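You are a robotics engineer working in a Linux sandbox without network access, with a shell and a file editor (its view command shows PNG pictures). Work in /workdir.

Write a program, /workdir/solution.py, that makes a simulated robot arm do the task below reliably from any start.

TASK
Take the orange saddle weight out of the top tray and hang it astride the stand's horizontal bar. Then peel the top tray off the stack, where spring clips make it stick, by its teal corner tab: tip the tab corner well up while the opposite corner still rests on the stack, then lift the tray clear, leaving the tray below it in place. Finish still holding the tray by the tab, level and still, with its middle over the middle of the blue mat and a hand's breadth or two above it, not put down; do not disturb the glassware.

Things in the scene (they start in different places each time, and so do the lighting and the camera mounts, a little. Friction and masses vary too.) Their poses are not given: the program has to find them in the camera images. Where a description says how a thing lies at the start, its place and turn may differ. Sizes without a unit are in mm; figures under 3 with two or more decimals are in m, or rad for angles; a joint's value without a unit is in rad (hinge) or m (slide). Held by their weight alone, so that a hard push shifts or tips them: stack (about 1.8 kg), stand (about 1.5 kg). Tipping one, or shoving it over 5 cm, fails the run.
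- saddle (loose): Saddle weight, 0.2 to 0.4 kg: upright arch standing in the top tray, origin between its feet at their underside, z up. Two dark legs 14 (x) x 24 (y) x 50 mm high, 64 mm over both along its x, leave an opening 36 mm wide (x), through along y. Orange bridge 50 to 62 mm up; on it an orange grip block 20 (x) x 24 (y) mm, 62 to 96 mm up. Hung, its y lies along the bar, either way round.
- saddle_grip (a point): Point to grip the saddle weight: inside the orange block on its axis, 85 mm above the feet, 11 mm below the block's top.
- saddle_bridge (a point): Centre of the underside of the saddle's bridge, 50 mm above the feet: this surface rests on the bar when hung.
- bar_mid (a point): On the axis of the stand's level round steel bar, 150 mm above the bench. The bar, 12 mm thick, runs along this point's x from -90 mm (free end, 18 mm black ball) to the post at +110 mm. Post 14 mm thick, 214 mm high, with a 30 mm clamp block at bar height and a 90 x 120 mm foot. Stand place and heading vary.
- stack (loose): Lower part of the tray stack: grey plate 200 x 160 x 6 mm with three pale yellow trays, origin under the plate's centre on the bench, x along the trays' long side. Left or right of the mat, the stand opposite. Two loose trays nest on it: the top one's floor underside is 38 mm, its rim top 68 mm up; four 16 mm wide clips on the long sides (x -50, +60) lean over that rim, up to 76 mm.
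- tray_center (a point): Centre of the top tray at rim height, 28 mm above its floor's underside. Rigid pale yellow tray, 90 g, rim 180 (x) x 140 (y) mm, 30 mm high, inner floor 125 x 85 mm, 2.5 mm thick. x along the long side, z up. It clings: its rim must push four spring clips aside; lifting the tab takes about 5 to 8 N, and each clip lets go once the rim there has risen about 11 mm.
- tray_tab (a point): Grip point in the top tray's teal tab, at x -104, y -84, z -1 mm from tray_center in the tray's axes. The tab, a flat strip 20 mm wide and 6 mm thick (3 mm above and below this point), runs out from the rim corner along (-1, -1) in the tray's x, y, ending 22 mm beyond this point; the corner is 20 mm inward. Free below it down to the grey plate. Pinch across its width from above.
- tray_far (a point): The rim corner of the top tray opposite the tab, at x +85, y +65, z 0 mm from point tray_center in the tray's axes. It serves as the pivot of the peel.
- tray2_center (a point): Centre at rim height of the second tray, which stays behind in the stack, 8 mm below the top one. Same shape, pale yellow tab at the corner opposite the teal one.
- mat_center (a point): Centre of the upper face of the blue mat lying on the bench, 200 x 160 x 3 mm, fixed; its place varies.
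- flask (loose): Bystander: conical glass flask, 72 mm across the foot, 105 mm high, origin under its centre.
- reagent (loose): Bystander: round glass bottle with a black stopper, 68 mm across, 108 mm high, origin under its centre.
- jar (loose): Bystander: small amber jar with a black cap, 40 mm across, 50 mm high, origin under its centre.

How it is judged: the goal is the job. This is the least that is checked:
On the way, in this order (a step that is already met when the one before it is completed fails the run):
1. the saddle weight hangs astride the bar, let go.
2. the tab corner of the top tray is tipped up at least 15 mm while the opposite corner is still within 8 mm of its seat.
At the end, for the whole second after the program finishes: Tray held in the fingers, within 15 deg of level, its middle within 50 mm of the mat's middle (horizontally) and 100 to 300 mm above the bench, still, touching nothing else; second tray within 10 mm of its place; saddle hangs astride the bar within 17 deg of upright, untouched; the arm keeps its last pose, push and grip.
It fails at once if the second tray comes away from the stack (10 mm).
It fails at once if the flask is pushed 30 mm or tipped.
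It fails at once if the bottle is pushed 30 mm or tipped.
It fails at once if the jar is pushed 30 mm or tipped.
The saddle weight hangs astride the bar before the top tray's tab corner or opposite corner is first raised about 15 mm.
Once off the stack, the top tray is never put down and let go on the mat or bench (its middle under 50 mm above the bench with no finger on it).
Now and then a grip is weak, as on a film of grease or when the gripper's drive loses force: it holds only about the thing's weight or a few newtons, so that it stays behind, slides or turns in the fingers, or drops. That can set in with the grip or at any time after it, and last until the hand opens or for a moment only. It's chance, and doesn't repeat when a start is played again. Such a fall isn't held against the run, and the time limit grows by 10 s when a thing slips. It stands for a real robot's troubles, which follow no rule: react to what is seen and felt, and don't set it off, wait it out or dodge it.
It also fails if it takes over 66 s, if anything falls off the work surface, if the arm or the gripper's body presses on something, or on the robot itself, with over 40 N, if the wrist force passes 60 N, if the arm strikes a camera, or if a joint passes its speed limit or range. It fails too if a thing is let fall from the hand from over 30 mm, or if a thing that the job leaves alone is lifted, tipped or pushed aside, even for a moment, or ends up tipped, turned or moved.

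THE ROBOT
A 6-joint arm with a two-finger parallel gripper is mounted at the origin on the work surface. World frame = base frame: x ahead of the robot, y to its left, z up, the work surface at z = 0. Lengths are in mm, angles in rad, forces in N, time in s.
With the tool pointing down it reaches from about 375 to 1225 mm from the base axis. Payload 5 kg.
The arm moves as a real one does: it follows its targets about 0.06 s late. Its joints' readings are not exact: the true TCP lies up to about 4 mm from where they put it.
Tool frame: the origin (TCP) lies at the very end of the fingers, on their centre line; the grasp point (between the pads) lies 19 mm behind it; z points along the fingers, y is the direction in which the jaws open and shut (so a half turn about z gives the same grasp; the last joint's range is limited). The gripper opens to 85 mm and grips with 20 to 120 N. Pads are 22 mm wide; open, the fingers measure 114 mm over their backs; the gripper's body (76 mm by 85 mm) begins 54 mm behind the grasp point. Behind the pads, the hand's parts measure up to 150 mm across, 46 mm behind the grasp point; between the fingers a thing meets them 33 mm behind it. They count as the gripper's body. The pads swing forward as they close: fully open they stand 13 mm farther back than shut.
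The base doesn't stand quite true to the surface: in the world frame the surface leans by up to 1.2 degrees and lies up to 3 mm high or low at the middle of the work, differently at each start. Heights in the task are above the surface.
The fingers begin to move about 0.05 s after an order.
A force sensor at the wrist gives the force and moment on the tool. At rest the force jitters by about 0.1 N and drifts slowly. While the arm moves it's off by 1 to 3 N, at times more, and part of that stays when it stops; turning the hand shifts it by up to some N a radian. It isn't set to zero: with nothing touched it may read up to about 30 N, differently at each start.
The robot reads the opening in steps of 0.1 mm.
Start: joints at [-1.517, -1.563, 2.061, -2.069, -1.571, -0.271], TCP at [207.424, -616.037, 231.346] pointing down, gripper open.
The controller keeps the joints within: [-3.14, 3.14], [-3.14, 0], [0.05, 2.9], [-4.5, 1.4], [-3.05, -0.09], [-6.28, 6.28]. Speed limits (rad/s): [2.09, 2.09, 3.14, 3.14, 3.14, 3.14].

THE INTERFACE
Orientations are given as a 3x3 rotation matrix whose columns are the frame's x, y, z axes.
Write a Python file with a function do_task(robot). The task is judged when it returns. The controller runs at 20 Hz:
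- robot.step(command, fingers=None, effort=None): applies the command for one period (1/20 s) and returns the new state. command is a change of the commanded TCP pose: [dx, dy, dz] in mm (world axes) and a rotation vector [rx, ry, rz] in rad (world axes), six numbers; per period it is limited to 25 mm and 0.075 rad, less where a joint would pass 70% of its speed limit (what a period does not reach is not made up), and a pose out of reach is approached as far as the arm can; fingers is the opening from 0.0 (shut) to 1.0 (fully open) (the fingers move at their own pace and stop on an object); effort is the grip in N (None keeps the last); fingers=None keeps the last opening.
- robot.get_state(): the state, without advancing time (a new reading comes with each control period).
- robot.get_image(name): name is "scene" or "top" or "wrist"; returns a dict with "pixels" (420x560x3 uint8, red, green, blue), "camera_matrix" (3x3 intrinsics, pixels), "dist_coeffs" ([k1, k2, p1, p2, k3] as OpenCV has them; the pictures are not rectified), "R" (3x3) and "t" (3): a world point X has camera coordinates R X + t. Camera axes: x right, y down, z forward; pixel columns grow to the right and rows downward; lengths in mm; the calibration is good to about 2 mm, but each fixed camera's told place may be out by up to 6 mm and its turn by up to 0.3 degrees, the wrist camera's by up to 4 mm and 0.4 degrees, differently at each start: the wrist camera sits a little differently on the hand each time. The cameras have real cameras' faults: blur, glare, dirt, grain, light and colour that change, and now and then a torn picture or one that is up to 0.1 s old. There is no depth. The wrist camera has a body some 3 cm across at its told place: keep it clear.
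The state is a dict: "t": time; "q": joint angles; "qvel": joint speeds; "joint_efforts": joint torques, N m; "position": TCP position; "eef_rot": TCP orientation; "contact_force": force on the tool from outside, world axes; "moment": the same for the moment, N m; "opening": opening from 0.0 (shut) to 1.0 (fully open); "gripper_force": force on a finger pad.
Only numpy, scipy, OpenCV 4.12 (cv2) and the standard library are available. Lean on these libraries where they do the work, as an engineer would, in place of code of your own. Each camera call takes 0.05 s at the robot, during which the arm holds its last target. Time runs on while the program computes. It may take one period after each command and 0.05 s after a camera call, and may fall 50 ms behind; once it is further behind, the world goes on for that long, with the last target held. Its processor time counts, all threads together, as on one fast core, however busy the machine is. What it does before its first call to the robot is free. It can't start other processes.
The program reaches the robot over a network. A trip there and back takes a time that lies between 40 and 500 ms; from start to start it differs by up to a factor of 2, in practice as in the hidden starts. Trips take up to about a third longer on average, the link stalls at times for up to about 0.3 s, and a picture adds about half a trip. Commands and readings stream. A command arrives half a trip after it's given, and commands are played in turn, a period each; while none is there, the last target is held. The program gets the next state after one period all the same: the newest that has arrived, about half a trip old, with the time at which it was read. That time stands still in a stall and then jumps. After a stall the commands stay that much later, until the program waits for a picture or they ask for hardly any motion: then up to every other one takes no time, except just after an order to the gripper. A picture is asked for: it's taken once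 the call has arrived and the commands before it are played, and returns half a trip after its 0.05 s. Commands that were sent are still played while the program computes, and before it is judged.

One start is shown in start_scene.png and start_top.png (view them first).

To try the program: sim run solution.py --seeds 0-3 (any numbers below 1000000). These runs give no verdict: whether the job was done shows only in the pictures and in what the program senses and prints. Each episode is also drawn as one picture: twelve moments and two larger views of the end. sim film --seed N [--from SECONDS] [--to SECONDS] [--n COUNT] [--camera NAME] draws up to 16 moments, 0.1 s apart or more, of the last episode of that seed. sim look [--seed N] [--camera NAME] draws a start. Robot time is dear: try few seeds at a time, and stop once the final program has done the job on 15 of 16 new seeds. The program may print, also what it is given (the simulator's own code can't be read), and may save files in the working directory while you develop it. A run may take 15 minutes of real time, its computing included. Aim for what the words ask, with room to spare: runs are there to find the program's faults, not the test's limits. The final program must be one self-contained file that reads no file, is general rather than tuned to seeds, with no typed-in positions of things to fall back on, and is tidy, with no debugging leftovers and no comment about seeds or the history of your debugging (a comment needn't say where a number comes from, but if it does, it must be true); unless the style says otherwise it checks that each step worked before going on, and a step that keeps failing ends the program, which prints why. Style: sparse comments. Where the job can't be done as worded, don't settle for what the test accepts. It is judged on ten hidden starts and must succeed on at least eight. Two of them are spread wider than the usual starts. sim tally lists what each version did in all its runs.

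View /workdir/start_scene.png

View /workdir/start_top.png

```bash
cd /workdir; ls -la; sim --help; sim run --help; sim look --help; sim film --help; nproc; python3 -V
```

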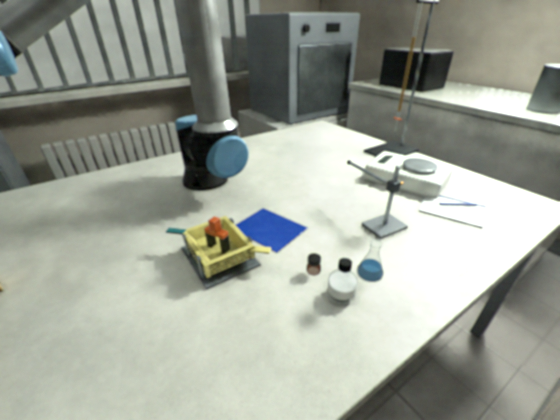

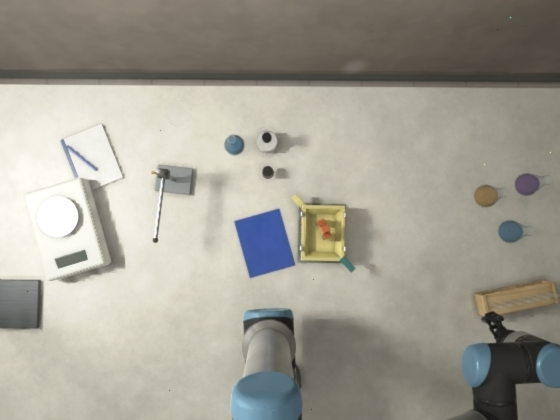

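```text
total 512
drwxr-xr-x  3 agent agent   4096 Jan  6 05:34 .
drwxr-xr-x 23 root  root    4096 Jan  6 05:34 ..
drwxr-xr-x  2 agent agent   4096 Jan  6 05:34 pics
-rw-r--r--  1 agent agent 280965 Jan  1  1970 start_scene.png
-rw-r--r--  1 agent agent 228172 Jan  1  1970 start_top.png
usage: sim [-h] {run,look,film,tally} ...

positional arguments:
  {run,look,film,tally}

options:
  -h, --help            show this help message and exit
usage: sim run [-h] [--seeds SEEDS] [--film] program

positional arguments:
  program

options:
  -h, --help     show this help message and exit
  --seeds SEEDS
  --film
usage: sim look [-h] [--seed SEED] [--camera CAMERA]

options:
  -h, --help       show this help message and exit
  --seed SEED
  --camera CAMERA
usage: sim film [-h] [--seed SEED] [--from START] [--to STOP] [--n N]
                [--camera CAMERA]

options:
  -h, --help       show this help message and exit
  --seed SEED
  --from START
  --to STOP
  --n N
  --camera CAMERA
4
Python 3.13.15
```

```bash
cd /workdir; for s in 1 2 3 4 5 6 7 8; do sim look --seed $s --camera top; done; sim look --seed 1 --camera wrist; sim look --seed 1; ls pics; python3 -c "import matplotlib" 
```

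```text
picture: /workdir/pics/look_1.png
picture: /workdir/pics/look_2.png
picture: /workdir/pics/look_3.png
picture: /workdir/pics/look_4.png
picture: /workdir/pics/look_5.png
picture: /workdir/pics/look_6.png
picture: /workdir/pics/look_7.png
picture: /workdir/pics/look_8.png
picture: /workdir/pics/look_9.png
picture: /workdir/pics/look_10.png
look_1.png
look_10.png
look_2.png
look_3.png
look_4.png
look_5.png
look_6.png
look_7.png
look_8.png
look_9.png
Traceback (most recent call last):
  File "<string>", line 1, in <module>
    import matplotlib
ModuleNotFoundError: No module named 'matplotlib'
```

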